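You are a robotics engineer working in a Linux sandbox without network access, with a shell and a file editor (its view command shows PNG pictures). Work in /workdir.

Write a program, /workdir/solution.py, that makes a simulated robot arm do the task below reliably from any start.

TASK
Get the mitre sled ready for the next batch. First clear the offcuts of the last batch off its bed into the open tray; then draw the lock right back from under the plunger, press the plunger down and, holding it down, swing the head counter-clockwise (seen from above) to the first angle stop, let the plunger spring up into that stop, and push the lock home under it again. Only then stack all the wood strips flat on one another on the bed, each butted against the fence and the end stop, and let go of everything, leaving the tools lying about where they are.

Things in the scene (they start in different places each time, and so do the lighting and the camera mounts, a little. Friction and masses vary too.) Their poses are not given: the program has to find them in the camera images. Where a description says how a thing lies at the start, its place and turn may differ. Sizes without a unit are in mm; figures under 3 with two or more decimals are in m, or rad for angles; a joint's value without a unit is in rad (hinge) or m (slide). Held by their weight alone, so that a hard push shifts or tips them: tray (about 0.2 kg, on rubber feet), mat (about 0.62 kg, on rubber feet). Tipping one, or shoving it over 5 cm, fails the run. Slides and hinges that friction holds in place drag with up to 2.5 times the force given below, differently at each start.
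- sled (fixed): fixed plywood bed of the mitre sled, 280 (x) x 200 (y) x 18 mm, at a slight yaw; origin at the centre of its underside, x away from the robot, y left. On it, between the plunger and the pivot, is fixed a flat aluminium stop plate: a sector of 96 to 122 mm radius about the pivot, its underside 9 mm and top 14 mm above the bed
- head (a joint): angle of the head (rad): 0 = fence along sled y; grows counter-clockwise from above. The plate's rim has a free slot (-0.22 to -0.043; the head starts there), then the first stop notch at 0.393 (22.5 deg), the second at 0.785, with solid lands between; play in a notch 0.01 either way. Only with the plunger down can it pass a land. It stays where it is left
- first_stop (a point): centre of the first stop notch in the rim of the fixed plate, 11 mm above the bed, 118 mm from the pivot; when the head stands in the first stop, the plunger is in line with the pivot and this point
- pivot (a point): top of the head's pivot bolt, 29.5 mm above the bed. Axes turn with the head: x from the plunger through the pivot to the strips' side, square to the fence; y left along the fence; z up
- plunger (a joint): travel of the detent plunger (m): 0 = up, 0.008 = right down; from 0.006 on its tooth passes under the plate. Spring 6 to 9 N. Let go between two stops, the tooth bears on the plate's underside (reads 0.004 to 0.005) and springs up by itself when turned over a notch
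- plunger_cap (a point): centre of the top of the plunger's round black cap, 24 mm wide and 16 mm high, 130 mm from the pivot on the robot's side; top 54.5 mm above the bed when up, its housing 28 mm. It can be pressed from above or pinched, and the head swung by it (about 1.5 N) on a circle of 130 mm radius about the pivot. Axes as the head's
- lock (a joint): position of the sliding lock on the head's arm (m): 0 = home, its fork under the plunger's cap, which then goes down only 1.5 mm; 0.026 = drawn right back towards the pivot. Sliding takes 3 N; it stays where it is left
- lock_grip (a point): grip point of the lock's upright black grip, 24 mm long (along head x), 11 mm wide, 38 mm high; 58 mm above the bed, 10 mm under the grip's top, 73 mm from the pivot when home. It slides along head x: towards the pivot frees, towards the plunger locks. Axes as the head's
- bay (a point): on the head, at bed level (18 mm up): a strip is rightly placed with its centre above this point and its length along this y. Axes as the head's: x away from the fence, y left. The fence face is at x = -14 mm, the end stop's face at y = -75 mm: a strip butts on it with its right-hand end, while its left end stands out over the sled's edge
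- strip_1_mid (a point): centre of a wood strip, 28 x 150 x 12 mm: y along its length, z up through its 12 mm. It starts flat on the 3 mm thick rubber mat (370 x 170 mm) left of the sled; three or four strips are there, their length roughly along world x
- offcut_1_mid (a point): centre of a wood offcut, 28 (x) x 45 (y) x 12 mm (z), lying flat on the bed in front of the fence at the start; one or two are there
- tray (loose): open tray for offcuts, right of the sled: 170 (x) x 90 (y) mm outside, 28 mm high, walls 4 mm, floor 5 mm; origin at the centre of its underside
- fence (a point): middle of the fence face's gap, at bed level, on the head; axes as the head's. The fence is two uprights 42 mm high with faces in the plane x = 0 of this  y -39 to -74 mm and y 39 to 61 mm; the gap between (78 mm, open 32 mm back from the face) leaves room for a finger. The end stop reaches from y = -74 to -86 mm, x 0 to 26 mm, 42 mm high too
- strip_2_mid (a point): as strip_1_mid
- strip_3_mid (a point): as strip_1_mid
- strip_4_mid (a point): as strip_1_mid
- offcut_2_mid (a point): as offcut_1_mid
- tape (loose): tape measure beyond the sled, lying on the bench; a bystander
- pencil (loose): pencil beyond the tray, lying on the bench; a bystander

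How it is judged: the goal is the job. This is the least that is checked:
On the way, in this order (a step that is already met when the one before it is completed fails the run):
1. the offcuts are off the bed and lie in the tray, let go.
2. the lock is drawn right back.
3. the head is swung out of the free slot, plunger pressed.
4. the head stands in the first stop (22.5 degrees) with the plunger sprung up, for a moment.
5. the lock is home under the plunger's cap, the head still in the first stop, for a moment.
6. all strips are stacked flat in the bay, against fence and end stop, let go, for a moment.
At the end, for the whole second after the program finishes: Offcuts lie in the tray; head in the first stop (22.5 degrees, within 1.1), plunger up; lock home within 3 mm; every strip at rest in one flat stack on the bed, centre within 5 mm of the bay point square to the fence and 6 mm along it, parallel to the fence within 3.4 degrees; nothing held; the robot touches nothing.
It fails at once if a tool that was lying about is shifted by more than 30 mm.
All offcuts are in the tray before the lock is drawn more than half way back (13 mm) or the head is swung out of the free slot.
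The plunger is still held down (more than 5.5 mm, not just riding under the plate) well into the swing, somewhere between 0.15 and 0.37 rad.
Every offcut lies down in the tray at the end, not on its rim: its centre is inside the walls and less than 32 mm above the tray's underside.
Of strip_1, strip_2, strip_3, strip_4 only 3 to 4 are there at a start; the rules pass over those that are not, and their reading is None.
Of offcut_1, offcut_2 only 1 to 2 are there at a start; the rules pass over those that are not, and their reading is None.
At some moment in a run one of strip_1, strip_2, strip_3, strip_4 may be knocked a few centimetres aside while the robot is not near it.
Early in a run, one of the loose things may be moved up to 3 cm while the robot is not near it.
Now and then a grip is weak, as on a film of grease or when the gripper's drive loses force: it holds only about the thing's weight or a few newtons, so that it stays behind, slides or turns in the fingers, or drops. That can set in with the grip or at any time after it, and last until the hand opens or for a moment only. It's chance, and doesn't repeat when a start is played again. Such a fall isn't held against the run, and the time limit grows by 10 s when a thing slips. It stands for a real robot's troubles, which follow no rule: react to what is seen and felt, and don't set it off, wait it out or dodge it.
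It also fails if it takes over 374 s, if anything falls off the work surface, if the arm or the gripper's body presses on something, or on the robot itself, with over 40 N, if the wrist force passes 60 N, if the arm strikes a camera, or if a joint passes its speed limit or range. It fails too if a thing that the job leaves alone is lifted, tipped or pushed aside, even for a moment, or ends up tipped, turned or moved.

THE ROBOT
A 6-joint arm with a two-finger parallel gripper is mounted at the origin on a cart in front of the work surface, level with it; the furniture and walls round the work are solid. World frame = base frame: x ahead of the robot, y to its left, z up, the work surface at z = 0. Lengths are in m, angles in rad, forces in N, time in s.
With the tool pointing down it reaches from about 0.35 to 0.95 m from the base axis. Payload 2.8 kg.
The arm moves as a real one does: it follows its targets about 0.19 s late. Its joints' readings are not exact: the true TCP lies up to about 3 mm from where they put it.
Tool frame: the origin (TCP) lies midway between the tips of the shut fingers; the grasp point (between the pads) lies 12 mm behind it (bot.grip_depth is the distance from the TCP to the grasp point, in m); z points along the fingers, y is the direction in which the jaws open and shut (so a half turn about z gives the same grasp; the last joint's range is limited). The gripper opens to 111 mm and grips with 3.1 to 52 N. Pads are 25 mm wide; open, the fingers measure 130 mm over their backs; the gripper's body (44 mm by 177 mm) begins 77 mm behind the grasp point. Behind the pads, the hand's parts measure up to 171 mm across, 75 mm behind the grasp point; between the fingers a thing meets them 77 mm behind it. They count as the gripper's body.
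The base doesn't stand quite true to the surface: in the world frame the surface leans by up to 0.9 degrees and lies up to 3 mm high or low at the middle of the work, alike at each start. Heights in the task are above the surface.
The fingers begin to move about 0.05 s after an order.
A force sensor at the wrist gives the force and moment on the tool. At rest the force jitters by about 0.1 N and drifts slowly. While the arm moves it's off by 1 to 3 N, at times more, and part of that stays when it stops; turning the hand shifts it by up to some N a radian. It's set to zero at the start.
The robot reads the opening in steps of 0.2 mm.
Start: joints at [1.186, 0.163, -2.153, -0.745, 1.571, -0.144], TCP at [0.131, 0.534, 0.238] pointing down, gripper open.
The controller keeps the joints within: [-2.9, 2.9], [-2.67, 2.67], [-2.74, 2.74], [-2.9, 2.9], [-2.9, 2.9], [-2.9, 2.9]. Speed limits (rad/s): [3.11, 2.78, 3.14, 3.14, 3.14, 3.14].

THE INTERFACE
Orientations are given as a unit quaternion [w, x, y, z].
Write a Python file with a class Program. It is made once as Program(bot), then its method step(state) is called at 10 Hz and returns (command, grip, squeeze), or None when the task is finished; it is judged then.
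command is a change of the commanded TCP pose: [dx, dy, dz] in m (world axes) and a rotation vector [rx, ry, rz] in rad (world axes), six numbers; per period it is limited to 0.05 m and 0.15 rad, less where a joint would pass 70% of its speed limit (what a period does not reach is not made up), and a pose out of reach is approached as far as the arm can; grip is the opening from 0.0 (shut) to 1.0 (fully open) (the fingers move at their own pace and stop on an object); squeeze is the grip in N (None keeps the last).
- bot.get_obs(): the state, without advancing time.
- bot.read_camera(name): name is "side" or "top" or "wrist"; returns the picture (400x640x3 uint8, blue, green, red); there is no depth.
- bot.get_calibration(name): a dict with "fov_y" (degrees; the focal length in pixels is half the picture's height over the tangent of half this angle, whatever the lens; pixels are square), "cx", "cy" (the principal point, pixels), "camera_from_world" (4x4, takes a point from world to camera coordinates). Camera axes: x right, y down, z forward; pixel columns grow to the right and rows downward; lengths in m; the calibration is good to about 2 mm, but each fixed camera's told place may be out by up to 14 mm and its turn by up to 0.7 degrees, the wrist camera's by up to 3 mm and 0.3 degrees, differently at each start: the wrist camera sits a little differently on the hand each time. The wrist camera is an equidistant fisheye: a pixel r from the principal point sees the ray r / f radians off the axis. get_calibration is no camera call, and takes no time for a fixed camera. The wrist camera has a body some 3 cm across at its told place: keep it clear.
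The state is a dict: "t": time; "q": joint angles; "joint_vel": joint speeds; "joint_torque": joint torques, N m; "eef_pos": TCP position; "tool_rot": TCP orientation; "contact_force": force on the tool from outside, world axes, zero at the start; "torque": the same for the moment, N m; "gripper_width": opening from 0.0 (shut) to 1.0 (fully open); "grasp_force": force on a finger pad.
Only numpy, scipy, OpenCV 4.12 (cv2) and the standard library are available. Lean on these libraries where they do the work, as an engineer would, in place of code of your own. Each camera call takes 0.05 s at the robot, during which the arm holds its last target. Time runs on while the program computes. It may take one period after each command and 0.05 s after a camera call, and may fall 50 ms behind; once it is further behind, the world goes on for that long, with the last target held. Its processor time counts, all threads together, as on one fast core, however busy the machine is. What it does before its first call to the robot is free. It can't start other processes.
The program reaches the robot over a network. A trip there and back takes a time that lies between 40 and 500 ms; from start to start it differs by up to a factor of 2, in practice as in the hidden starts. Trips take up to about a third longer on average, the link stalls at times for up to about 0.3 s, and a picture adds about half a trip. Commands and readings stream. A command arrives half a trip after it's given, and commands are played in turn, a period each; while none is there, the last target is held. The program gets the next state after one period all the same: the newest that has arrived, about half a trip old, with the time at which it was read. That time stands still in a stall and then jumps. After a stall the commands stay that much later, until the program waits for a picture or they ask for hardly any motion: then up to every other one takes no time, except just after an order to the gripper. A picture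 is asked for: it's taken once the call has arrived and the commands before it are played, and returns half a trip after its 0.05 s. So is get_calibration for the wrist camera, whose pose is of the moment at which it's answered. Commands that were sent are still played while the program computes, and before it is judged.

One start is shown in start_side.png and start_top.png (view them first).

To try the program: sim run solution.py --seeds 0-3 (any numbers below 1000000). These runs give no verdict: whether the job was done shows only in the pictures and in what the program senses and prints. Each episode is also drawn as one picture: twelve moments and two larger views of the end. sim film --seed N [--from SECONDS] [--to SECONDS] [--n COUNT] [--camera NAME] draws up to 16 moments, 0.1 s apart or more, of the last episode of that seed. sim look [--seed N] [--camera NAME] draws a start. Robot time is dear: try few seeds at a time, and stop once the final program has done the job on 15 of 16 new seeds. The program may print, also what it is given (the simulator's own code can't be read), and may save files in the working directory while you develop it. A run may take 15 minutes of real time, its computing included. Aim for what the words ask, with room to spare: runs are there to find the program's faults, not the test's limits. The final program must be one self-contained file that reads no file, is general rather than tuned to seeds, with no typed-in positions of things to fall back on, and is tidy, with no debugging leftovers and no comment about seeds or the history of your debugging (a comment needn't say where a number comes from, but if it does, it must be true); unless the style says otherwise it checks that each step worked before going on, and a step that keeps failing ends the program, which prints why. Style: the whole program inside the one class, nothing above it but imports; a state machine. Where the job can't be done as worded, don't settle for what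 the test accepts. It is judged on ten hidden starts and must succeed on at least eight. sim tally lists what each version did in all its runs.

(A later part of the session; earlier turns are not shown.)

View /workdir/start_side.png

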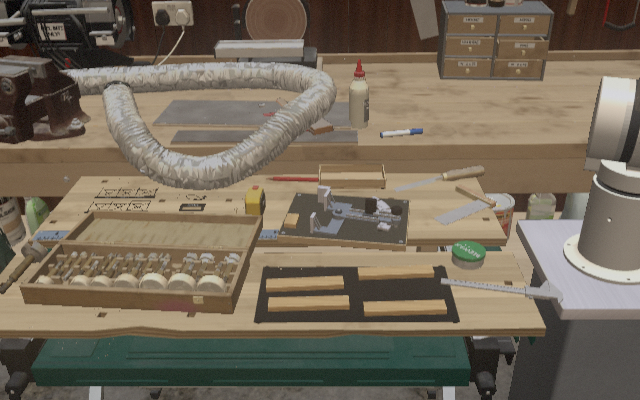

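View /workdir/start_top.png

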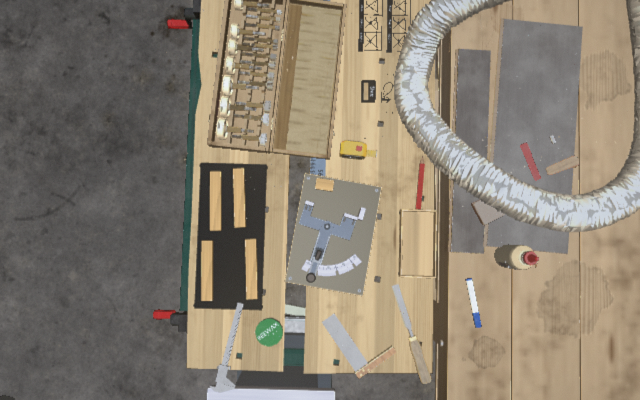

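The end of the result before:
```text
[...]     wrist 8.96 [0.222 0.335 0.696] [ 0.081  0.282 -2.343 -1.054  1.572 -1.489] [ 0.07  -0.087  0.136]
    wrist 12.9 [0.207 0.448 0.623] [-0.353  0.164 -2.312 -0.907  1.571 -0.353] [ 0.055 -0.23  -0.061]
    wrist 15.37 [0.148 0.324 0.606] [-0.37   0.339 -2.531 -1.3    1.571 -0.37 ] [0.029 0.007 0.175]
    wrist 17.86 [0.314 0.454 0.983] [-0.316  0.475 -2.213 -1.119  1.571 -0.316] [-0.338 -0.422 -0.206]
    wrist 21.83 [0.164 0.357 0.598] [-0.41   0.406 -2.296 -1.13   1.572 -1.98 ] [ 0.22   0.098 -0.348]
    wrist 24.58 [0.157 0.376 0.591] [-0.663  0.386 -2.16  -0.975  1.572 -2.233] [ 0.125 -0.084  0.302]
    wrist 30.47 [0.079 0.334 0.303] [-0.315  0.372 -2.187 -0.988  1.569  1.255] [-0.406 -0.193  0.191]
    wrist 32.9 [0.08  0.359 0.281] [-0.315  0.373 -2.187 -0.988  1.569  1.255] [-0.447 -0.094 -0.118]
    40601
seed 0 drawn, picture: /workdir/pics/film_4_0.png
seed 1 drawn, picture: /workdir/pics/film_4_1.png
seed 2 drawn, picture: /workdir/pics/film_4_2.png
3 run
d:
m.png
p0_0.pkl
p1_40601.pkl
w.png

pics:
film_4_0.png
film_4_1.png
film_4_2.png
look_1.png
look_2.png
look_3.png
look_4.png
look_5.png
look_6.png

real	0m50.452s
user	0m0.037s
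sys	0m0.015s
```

```bash
cd /workdir; python3 -c "
import cv2,numpy as np,pickle
from scipy.spatial.transform import Rotation as R
np.set_printoptions(precision=4,suppress=True)
sh,log=pickle.load(open('d/p1_40601.pkl','rb'))
ims=[s[1] for s in sh[2:]]
cv2.imwrite('d/m.png',np.vstack([np.hstack(ims[i:i+3]) for i in (0,3,6)]))
for n,im,c,st in sh[2:]:
    T=np.eye(4);T[:3,:3]=R.from_quat(st['tool_rot'],scalar_first=True).as_matrix();T[:3,3]=st['eef_pos']
    M=np.linalg.inv(c['camera_from_world']@T);print(M[:3,3],R.from_matrix(M[:3,:3]).as_rotvec(),c['fov_y'],c['cx'],c['cy'])
"
```

View /workdir/d/m.png

```text
[ 0.0817 -0.0206 -0.1626] [-0.2327 -0.2313  1.5588] 64.91870042408895 316.086323517868 198.88551963661862
[ 0.0816 -0.0207 -0.1626] [-0.2327 -0.2313  1.5588] 64.91870042408895 316.086323517868 198.88551963661862
[ 0.0816 -0.0207 -0.1626] [-0.2327 -0.2314  1.5588] 64.91870042408895 316.086323517868 198.88551963661862
[ 0.0817 -0.0207 -0.1626] [-0.2327 -0.2313  1.5588] 64.91870042408895 316.086323517868 198.88551963661862
[ 0.0817 -0.0207 -0.1625] [-0.2327 -0.2314  1.5588] 64.91870042408895 316.086323517868 198.88551963661862
[ 0.0817 -0.0207 -0.1625] [-0.2327 -0.2314  1.5588] 64.91870042408895 316.086323517868 198.88551963661862
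[ 0.0816 -0.0207 -0.1626] [-0.2328 -0.2314  1.5588] 64.91870042408895 316.086323517868 198.88551963661862
[ 0.0816 -0.0207 -0.1625] [-0.2328 -0.2313  1.5587] 64.91870042408895 316.086323517868 198.88551963661862
[ 0.0816 -0.0207 -0.1626] [-0.2327 -0.2313  1.5587] 64.91870042408895 316.086323517868 198.88551963661862
```

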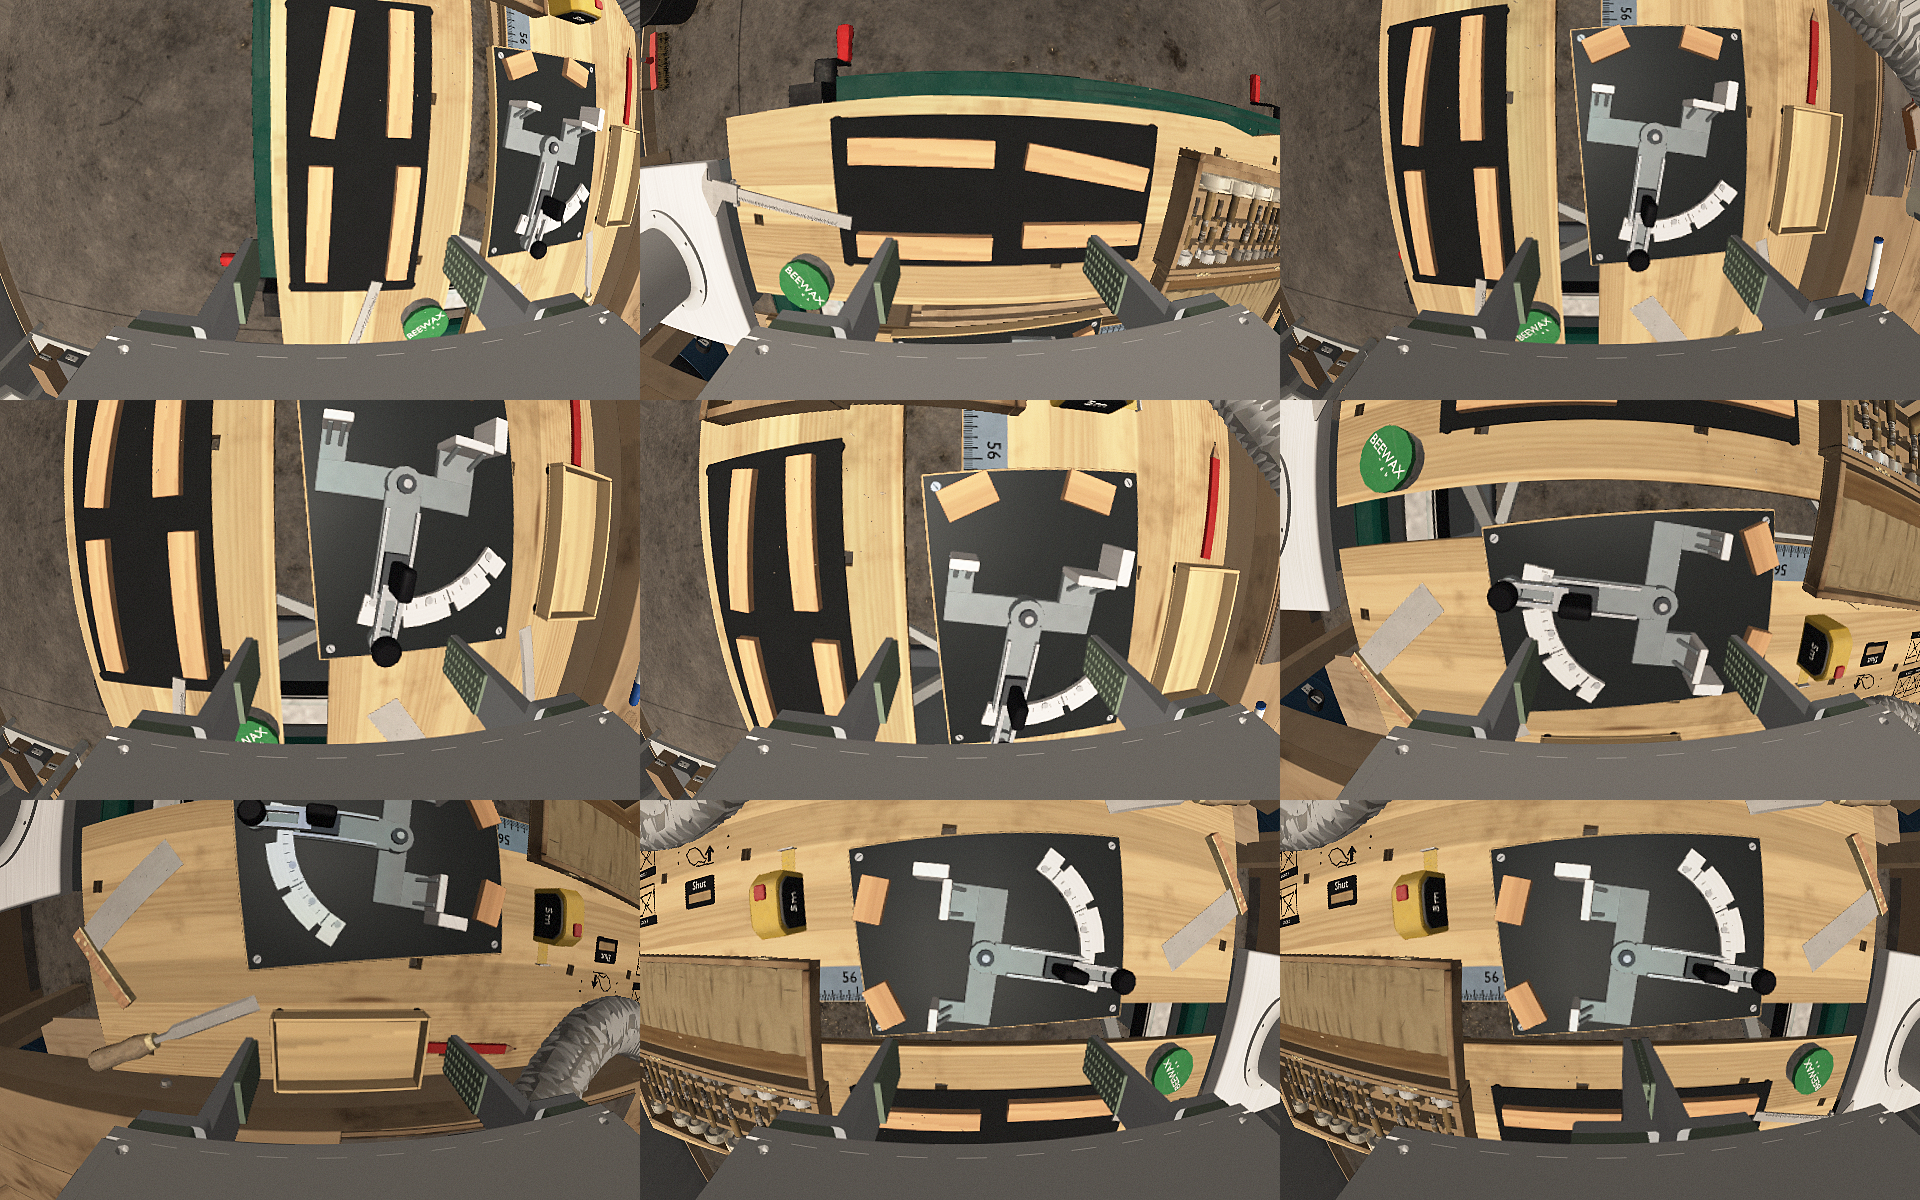

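```bash
cd /workdir; cat > u.py <<'E'
import cv2,numpy as np,pickle
from scipy.spatial.transform import Rotation as R
np.set_printoptions(precision=4,suppress=True,linewidth=160)
def proj(c,P,fish=True):
    T=c['camera_from_world'];q=P@T[:3,:3].T+T[:3,3];f=200/np.tan(np.radians(c['fov_y'])/2)
    r=np.hypot(q[...,0],q[...,1])+1e-12
    k=f*np.arctan2(r,q[...,2])/r if fish else f/q[...,2]
    return q[...,:2]*k[...,None]+[c['cx'],c['cy']]
def ray(c,uv):
    f=200/np.tan(np.radians(c['fov_y'])/2);d=(np.array(uv,float)-[c['cx'],c['cy']])/f;a=np.linalg.norm(d)
    T=np.linalg.inv(c['camera_from_world']);return T[:3,3],T[:3,:3]@np.r_[d/a*np.sin(a),np.cos(a)]
def tri(obs):
    A=np.zeros((3,3));b=np.zeros(3)
    for c,uv in obs:
        o,d=ray(c,uv);M=np.eye(3)-np.outer(d,d);A+=M;b+=M@o
    P=np.linalg.solve(A,b);return P,[np.round(proj(c,P)-uv,1) for c,uv in obs]
def ortho(im,c,x0,x1,y0,y1,z,res,fish=True):
    X,Y=np.meshgrid(np.arange(x0,x1,res),np.arange(y1,y0,-res));uv=proj(c,np.dstack([X,Y,X*0+z]),fish).astype('f4')
    return cv2.remap(im,uv[...,0],uv[...,1],cv2.INTER_CUBIC)
E
python3 -c "
from u import *
sh,log=pickle.load(open('d/p1_40601.pkl','rb'))
W=sh[2:]
print(tri([(W[3][2],(406,83)),(W[4][2],(388,218)),(W[5][2],(383,206)),(W[7][2],(345,157))]))
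print(tri([(W[3][2],(330,249)),(W[5][2],(214,138)),(W[2][2],(320,257))]))
a=[cv2.resize(W[i][1][y:y+280,x:x+320],None,fx=3,fy=3,interpolation=cv2.INTER_CUBIC) for i,x,y in [(3,250,0),(4,250,50),(5,190,60),(7,190,0)]]
cv2.imwrite('d/m.png',np.vstack([np.hstack(a[:2]),np.hstack(a[2:])]))
"
```

View /workdir/d/m.png

```text
(array([ 0.5539, -0.1373,  0.0493]), [array([ 0.8, -3.3]), array([-0.1,  0.7]), array([-1.4, -1.3]), array([ 1. , -0.5])])
(array([ 0.4153, -0.082 ,  0.0433]), [array([ 1.2, -0.8]), array([-0.6,  0.6]), array([-1.3,  0.1])])
```

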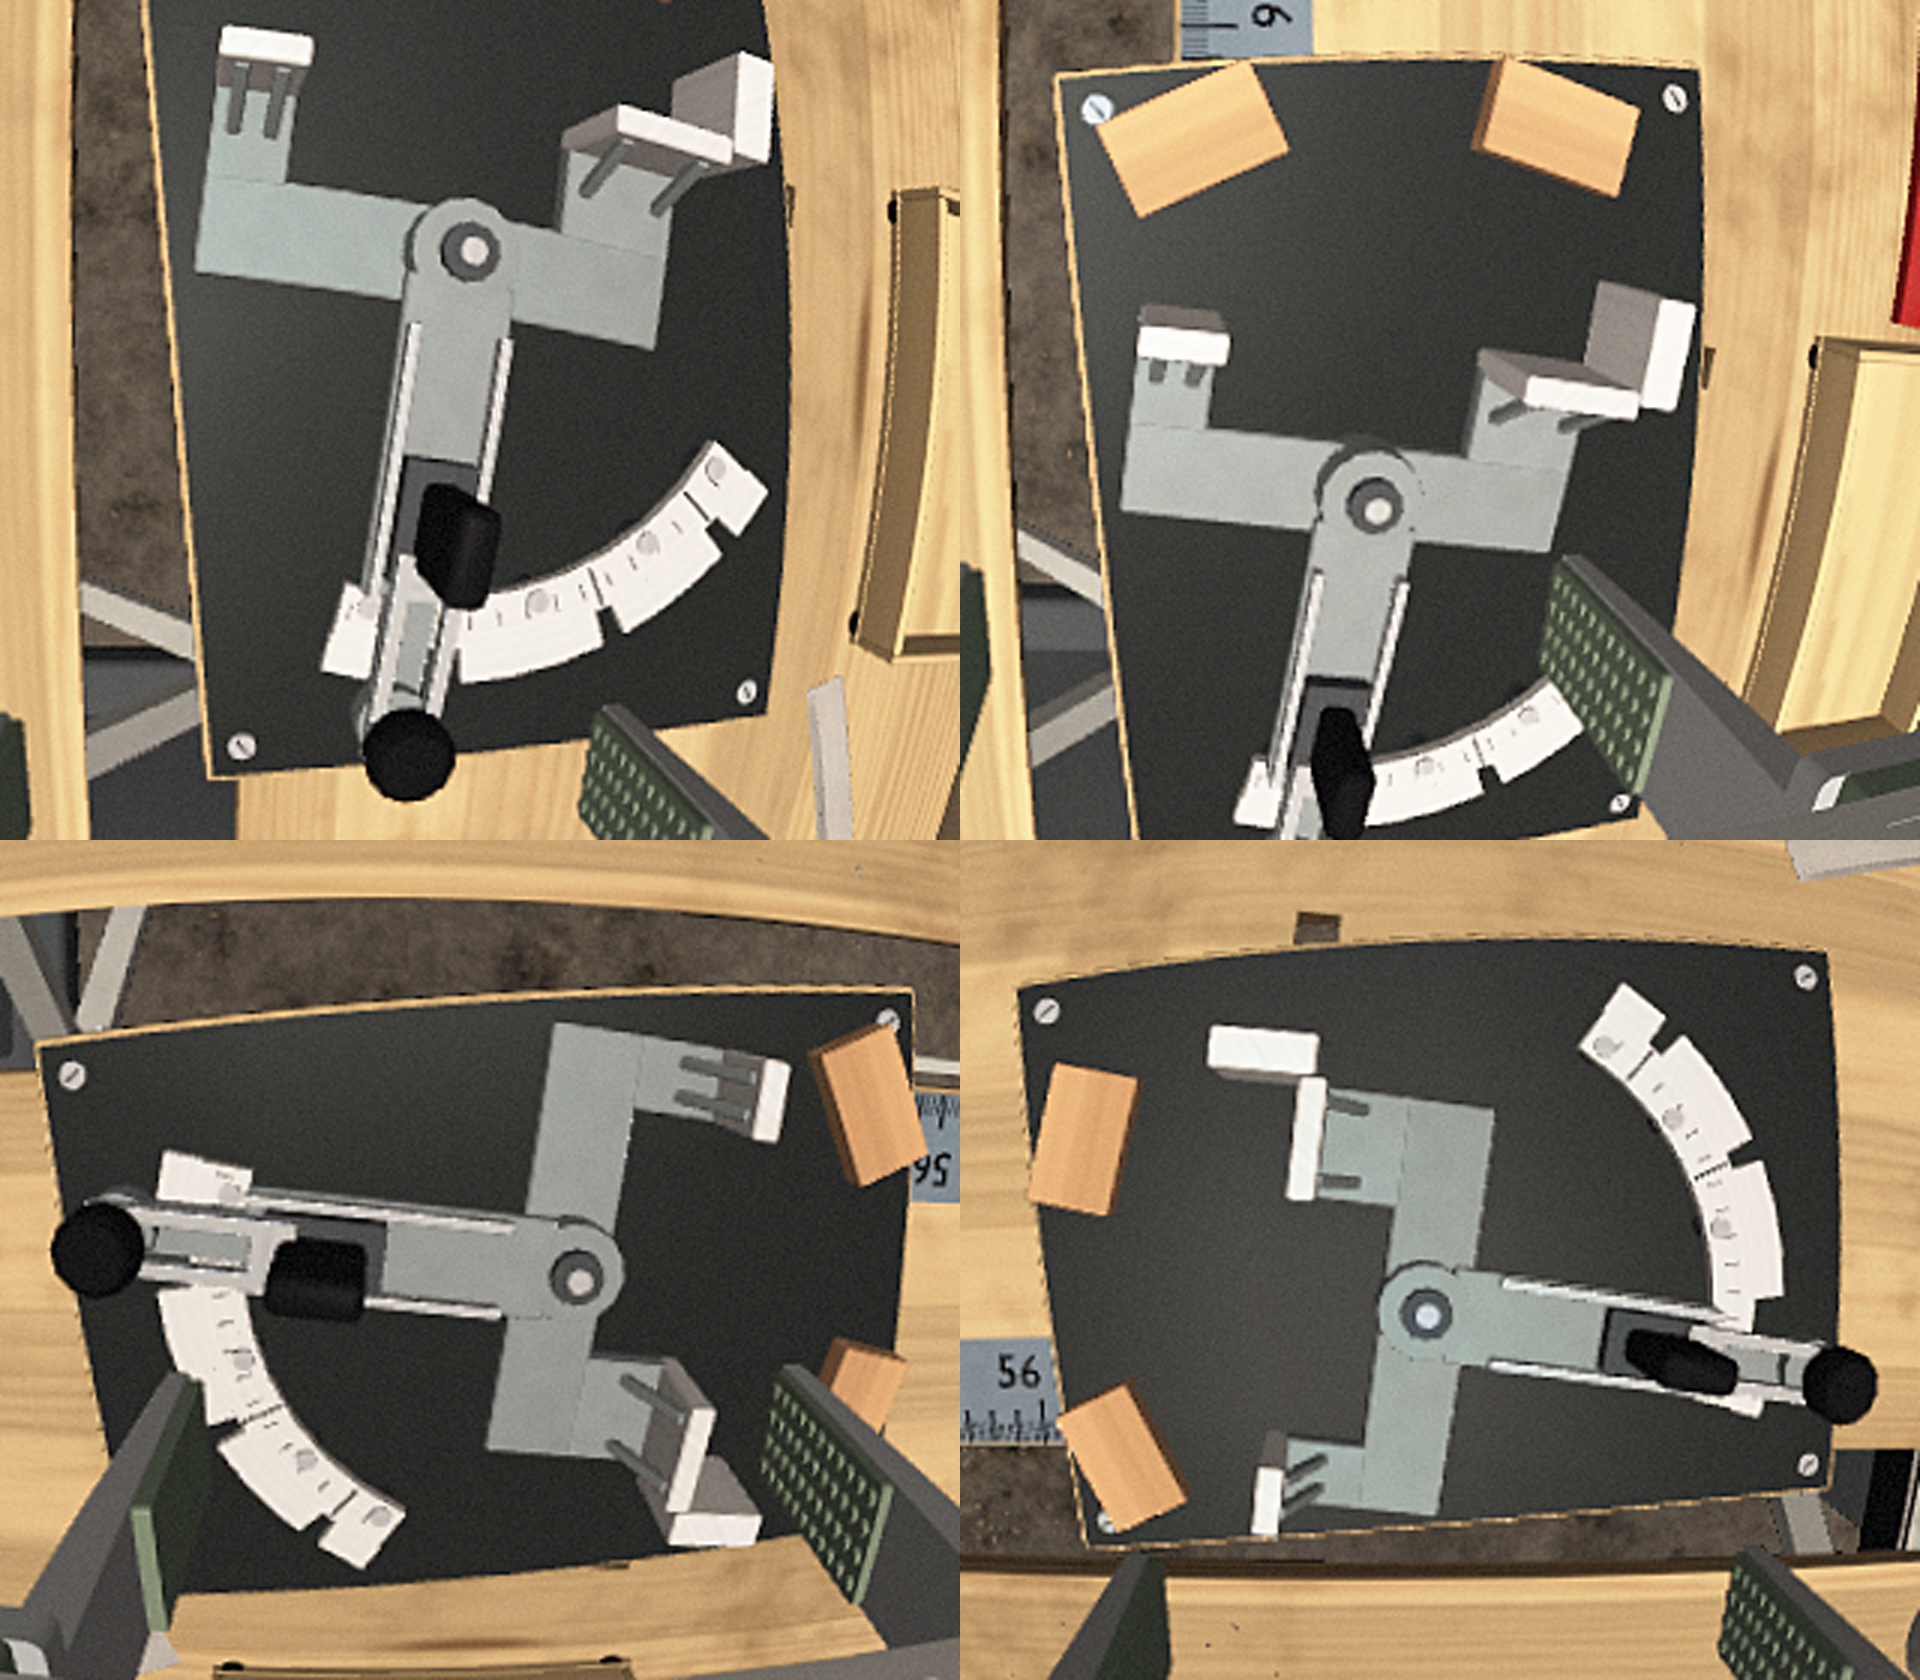

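```bash
cd /workdir; cat > ba.py <<'E'
from u import *
from scipy.optimize import least_squares
sh,log=pickle.load(open('d/p1_40601.pkl','rb'));W=sh[2:]
def q(n,*p): return {f'{n}{i}':v for i,v in enumerate(p)}
D={3:((250,0),(0,0),dict(piv=(474,249),sNL=(241,746),sNR=(746,691),cNR=(766,713),cNL=(212,775),pi=(714,441),po=(768,490),n0=(603,642),n1=(622,633),cap=(410,758),**q('L',(223,26),(314,35),(311,65),(219,57)),**q('R',(621,104),(733,135),(729,166),(616,134)),**q('E',(743,52),(774,63),(768,163),(735,154)))),
4:((250,50),(960,0),dict(piv=(1378,511),sFL=(1097,108),sFR=(1674,98),sNR=(1620,803),cFL=(1059,77),cFR=(1699,70),**q('L',(1140,325),(1230,334),(1227,364),(1136,356)),**q('R',(1527,375),(1640,391),(1635,419),(1524,404)),**q('E',(1661,299),(1695,304),(1674,410),(1641,406)))),
5:((190,60),(0,840),dict(piv=(578,1281),sNL=(71,1075),sFL=(888,1020),cNL=(41,1049),pi=(405,1512),po=(366,1568),n0=(211,1425),n1=(217,1442),cap=(96,1250),**q('L',(790,1064),(778,1142),(753,1139),(764,1060)),**q('R',(715,1412),(688,1512),(666,1509),(692,1408)),**q('E',(760,1517),(752,1545),(667,1543),(673,1513)))),
7:((190,0),(960,840),dict(piv=(1428,1315),sFR=(1046,1011),sNR=(1805,977),sNL=(1807,1464),cFR=(1018,991),cNR=(1827,953),cNL=(1829,1487),pi=(1579,1046),po=(1622,983),n0=(1761,1160),n1=(1753,1139),cap=(1840,1385),**q('L',(1251,1532),(1255,1467),(1283,1469),(1277,1534)),**q('R',(1286,1198),(1298,1078),(1327,1078),(1314,1200)),**q('E',(1206,1065),(1211,1026),(1319,1033),(1315,1073))))}
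obs=[(v,n,np.array(a)+(np.array(p)-o+.5)/3-.5) for v,(a,o,d) in D.items() for n,p in d.items()]
N=sorted({o[1] for o in obs});P0=np.array([tri([(W[v][2],uv) for v,m,uv in obs if m==n])[0] for n in N])
def cal(c,x):
    M=np.eye(4);M[:3,:3]=R.from_rotvec(x[3:6]).as_matrix();M[:3,3]=x[:3];return dict(c,camera_from_world=M@c['camera_from_world'])
def f(x):
    P=x[6:].reshape(-1,3)
    return np.r_[np.concatenate([proj(cal(W[v][2],x),P[N.index(n)])-uv for v,n,uv in obs])/.4,x[:3]/.002,x[3:6]/.003]
s=least_squares(f,np.r_[np.zeros(6),P0.ravel()]);print(s.x[:6],np.std(s.fun)*.4)
P=dict(zip(N,s.x[6:].reshape(-1,3)))
S=np.array([P[k] for k in('sFL','sFR','sNL','sNR')]);o=S.mean(0);ex=S[0]+S[1]-S[2]-S[3];ex/=np.linalg.norm(ex);ey=S[0]-S[1]+S[2]-S[3];ez=np.cross(ex,ey);ez/=np.linalg.norm(ez);ey=np.cross(ez,ex);B=np.array([ex,ey,ez]);print(o,B)
pv=B@(P['piv']-o);c=B@(P['cap']-o)-pv;a=np.arctan2(-c[1],-c[0]);H=R.from_euler('z',a).as_matrix()
for n in N:
    p=B@(P[n]-o);d=p-pv*[1,1,0];print(n,(p*1e3).round(1),(d@H*1e3).round(1),round(np.hypot(*d[:2])*1e3,1),round(np.arctan2(-d[1],-d[0]),3))
def ort(v,Rm,org,z,x0,x1,y0,y1):
    X,Y=np.meshgrid(np.arange(x0,x1,.00025),np.arange(y1,y0,-.00025));uv=proj(cal(W[v][2],s.x),np.dstack([X,Y,X*0+z])@Rm.T+org).astype('f4')
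    return cv2.remap(W[v][1],uv[...,0],uv[...,1],cv2.INTER_CUBIC)
org=o+B.T@(pv*[1,1,0])
cv2.imwrite('d/m.png',np.vstack([np.hstack([ort(7,B.T,org,.014,-.15,.1,-.11,.09),ort(7,B.T@H,org,.006,-.15,.1,-.11,.09)]),np.hstack([ort(7,B.T@H,org,.068,-.15,.1,-.11,.09),ort(5,B.T@H,org,.068,-.15,.1,-.11,.09)])]))
E
python3 ba.py
```

View /workdir/d/m.png

```text
[ 0.0023  0.0038  0.0008  0.0033 -0.0039  0.0013] 0.34989459773380255
[ 0.5415 -0.1587  0.0167] [[ 0.9967  0.0813 -0.0083]
 [-0.0814  0.9966 -0.0096]
 [ 0.0075  0.0103  0.9999]]
E0 [ 71.6 -59.2  40.9] [ 70.9 -66.3  40.9] 97.1 2.197
E1 [ 69.8 -70.1  40.5] [ 71.3 -77.3  40.5] 105.2 2.123
E2 [ 40.5 -64.9  40.1] [ 41.5 -77.8  40.1] 88.2 1.868
E3 [ 42.2 -53.9  39.9] [ 41.  -66.8  39.9] 78.4 1.929
L0 [72.6 79.6 41.4] [45.3 70.1 41.4] 83.5 -2.337
L1 [68.9 58.3 42. ] [45.7 48.5 42. ] 66.6 -2.519
L2 [61.2 59.6 41.8] [37.9 48.3 41.8] 61.4 -2.429
L3 [64.8 81.1 41. ] [37.4 70.1 41. ] 79.4 -2.254
R0 [ 53.  -19.4  41. ] [ 45.  -30.8  41. ] 54.5 2.348
R1 [ 46.9 -52.8  41.5] [ 45.4 -64.8  41.5] 79.1 1.989
R2 [ 39.  -51.9  40.3] [ 37.5 -65.4  40.3] 75.4 1.899
R3 [ 45.3 -18.   40.4] [ 37.2 -30.9  40.4] 48.4 2.255
cFL [  2987.7   2639.5 -24993.5] [  2416.1   3141.  -24993.5] 3962.7 -2.419
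cFR [137.5 -97.    2. ] [142.8 -90.8   2. ] 169.2 2.383
cNL [-137.5   97.7    2.6] [-164.4   47.6    2.6] 171.1 -0.475
cNR [-137.7  -98.3   -0.1] [-127.  -144.8   -0.1] 192.6 0.658
cap [-114.3   44.6   46.2] [-131.5   -0.    46.2] 131.5 -0.193
n0 [-99.  -23.5  13.8] [-103.3  -63.9   13.8] 121.5 0.361
n1 [-97.8 -30.7  11.5] [-100.8  -70.7   11.5] 123.2 0.419
pi [-39.7 -60.8  11.5] [-38.  -89.2  11.5] 97.0 0.975
piv [14.7 19.5 28.3] [ 0.   0.  28.3] 0.0 -3.142
po [-54.7 -80.9  13.5] [ -48.9 -111.8   13.5] 122.0 0.966
sFL [128.8  88.6   0.3] [98.7 89.7  0.3] 133.4 -2.596
sFR [128.6 -88.6  -0.3] [132.5 -84.3  -0.3] 157.0 2.382
sNL [-129.4   88.4   -0.3] [-154.6   40.    -0.3] 159.7 -0.446
sNR [-128.1  -88.4    0.3] [-119.5 -133.2    0.3] 178.9 0.647
```

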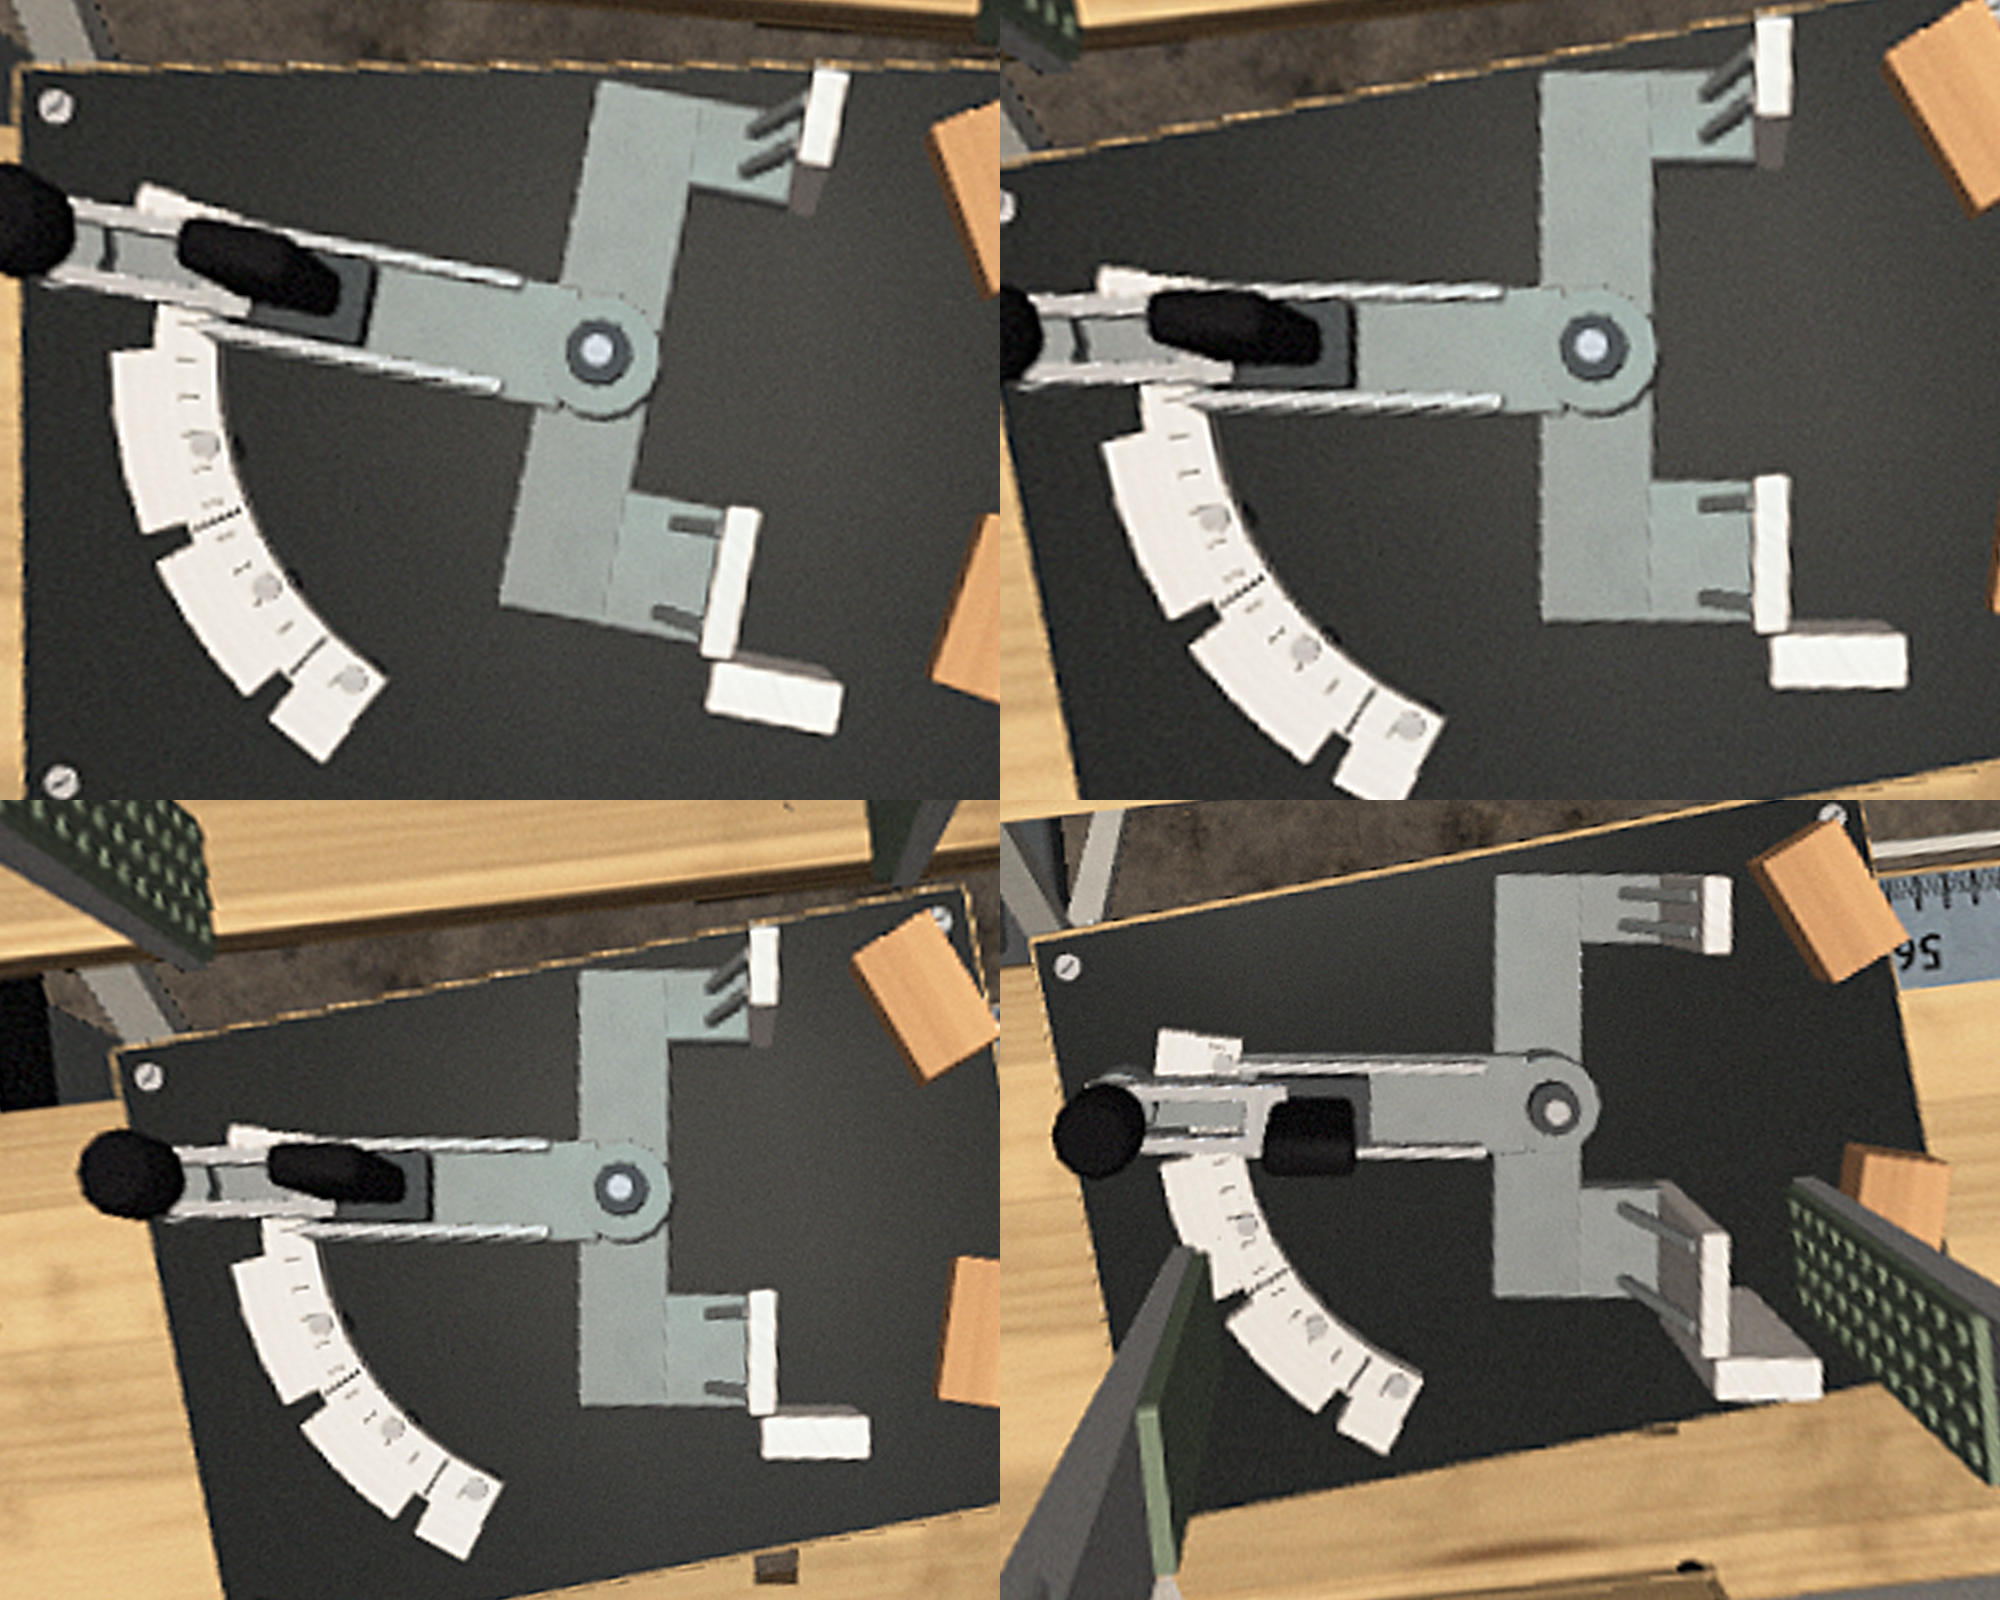

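```bash
cd /workdir; (for s in $(seq 7 30); do sim look --seed $s --camera top; done >/dev/null); python3 -c "
from u import *
sh,log=pickle.load(open('d/p1_40601.pkl','rb'));W=sh[2:]
n,im,c,st=W[7]
T=np.eye(4);T[:3,:3]=R.from_quat(st['tool_rot'],scalar_first=True).as_matrix();T[:3,3]=st['eef_pos']
M=np.eye(4);M[:3,:3]=R.from_rotvec([.0033,-.0039,.0013]).as_matrix();M[:3,3]=[.0023,.0038,.0008]
ct=dict(c,camera_from_world=M@c['camera_from_world']@T)
for uv in [(257,240),(251,239),(197,315),(240,283),(448,236),(455,235),(530,300),(485,277)]:
    o,d=ray(ct,uv);print(uv,(o+d*(.0125-o[0])/d[0])*1e3)
print('tape',tri([(W[5][2],(543,250)),(W[6][2],(552,113)),(W[7][2],(154,99))]))
print('lid',tri([(W[6][2],(579,50)),(W[7][2],(172,158)),(W[5][2],(533,183))]))
o=[]
for i in (0,6,4):
    f=cv2.GaussianBlur(W[i][1].astype('f4'),(0,0),.8);b,g,r=cv2.split(f)
    o.append(np.vstack([np.clip((r-g)/(r+20)*900,0,255),np.clip((r-b)*2,0,255),np.clip((r-g)/np.maximum(r-b,40)*400,0,255)]))
cv2.imwrite('d/m.png',np.hstack(o))
"
```

View /workdir/d/m.png

```text
(257, 240) [ 12.5    -55.2107  -3.5874]
(251, 239) [ 12.5    -58.8883  -2.3758]
(197, 315) [ 12.5    -67.0049 -73.0281]
(240, 283) [ 12.5    -55.1733 -48.7202]
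(448, 236) [12.5    56.8805 -0.6419]
(455, 235) [12.5    62.1533  0.4559]
(530, 300) [ 12.5     69.0737 -72.0048]
(485, 277) [ 12.5     56.7763 -49.3927]
tape (array([ 0.7401, -0.1946,  0.0418]), [array([-5.9,  1.6]), array([ 2.3, -1. ]), array([-3.7,  2. ])])
lid (array([ 0.7128, -0.129 ,  0.071 ]), [array([-24.2,  -4.1]), array([-6.1, 14.8]), array([15.8, 19.1])])
[ WARN:0@0.490] global loadsave.cpp:1063 imwrite_ Unsupported depth image for selected encoder is fallbacked to CV_8U.
```

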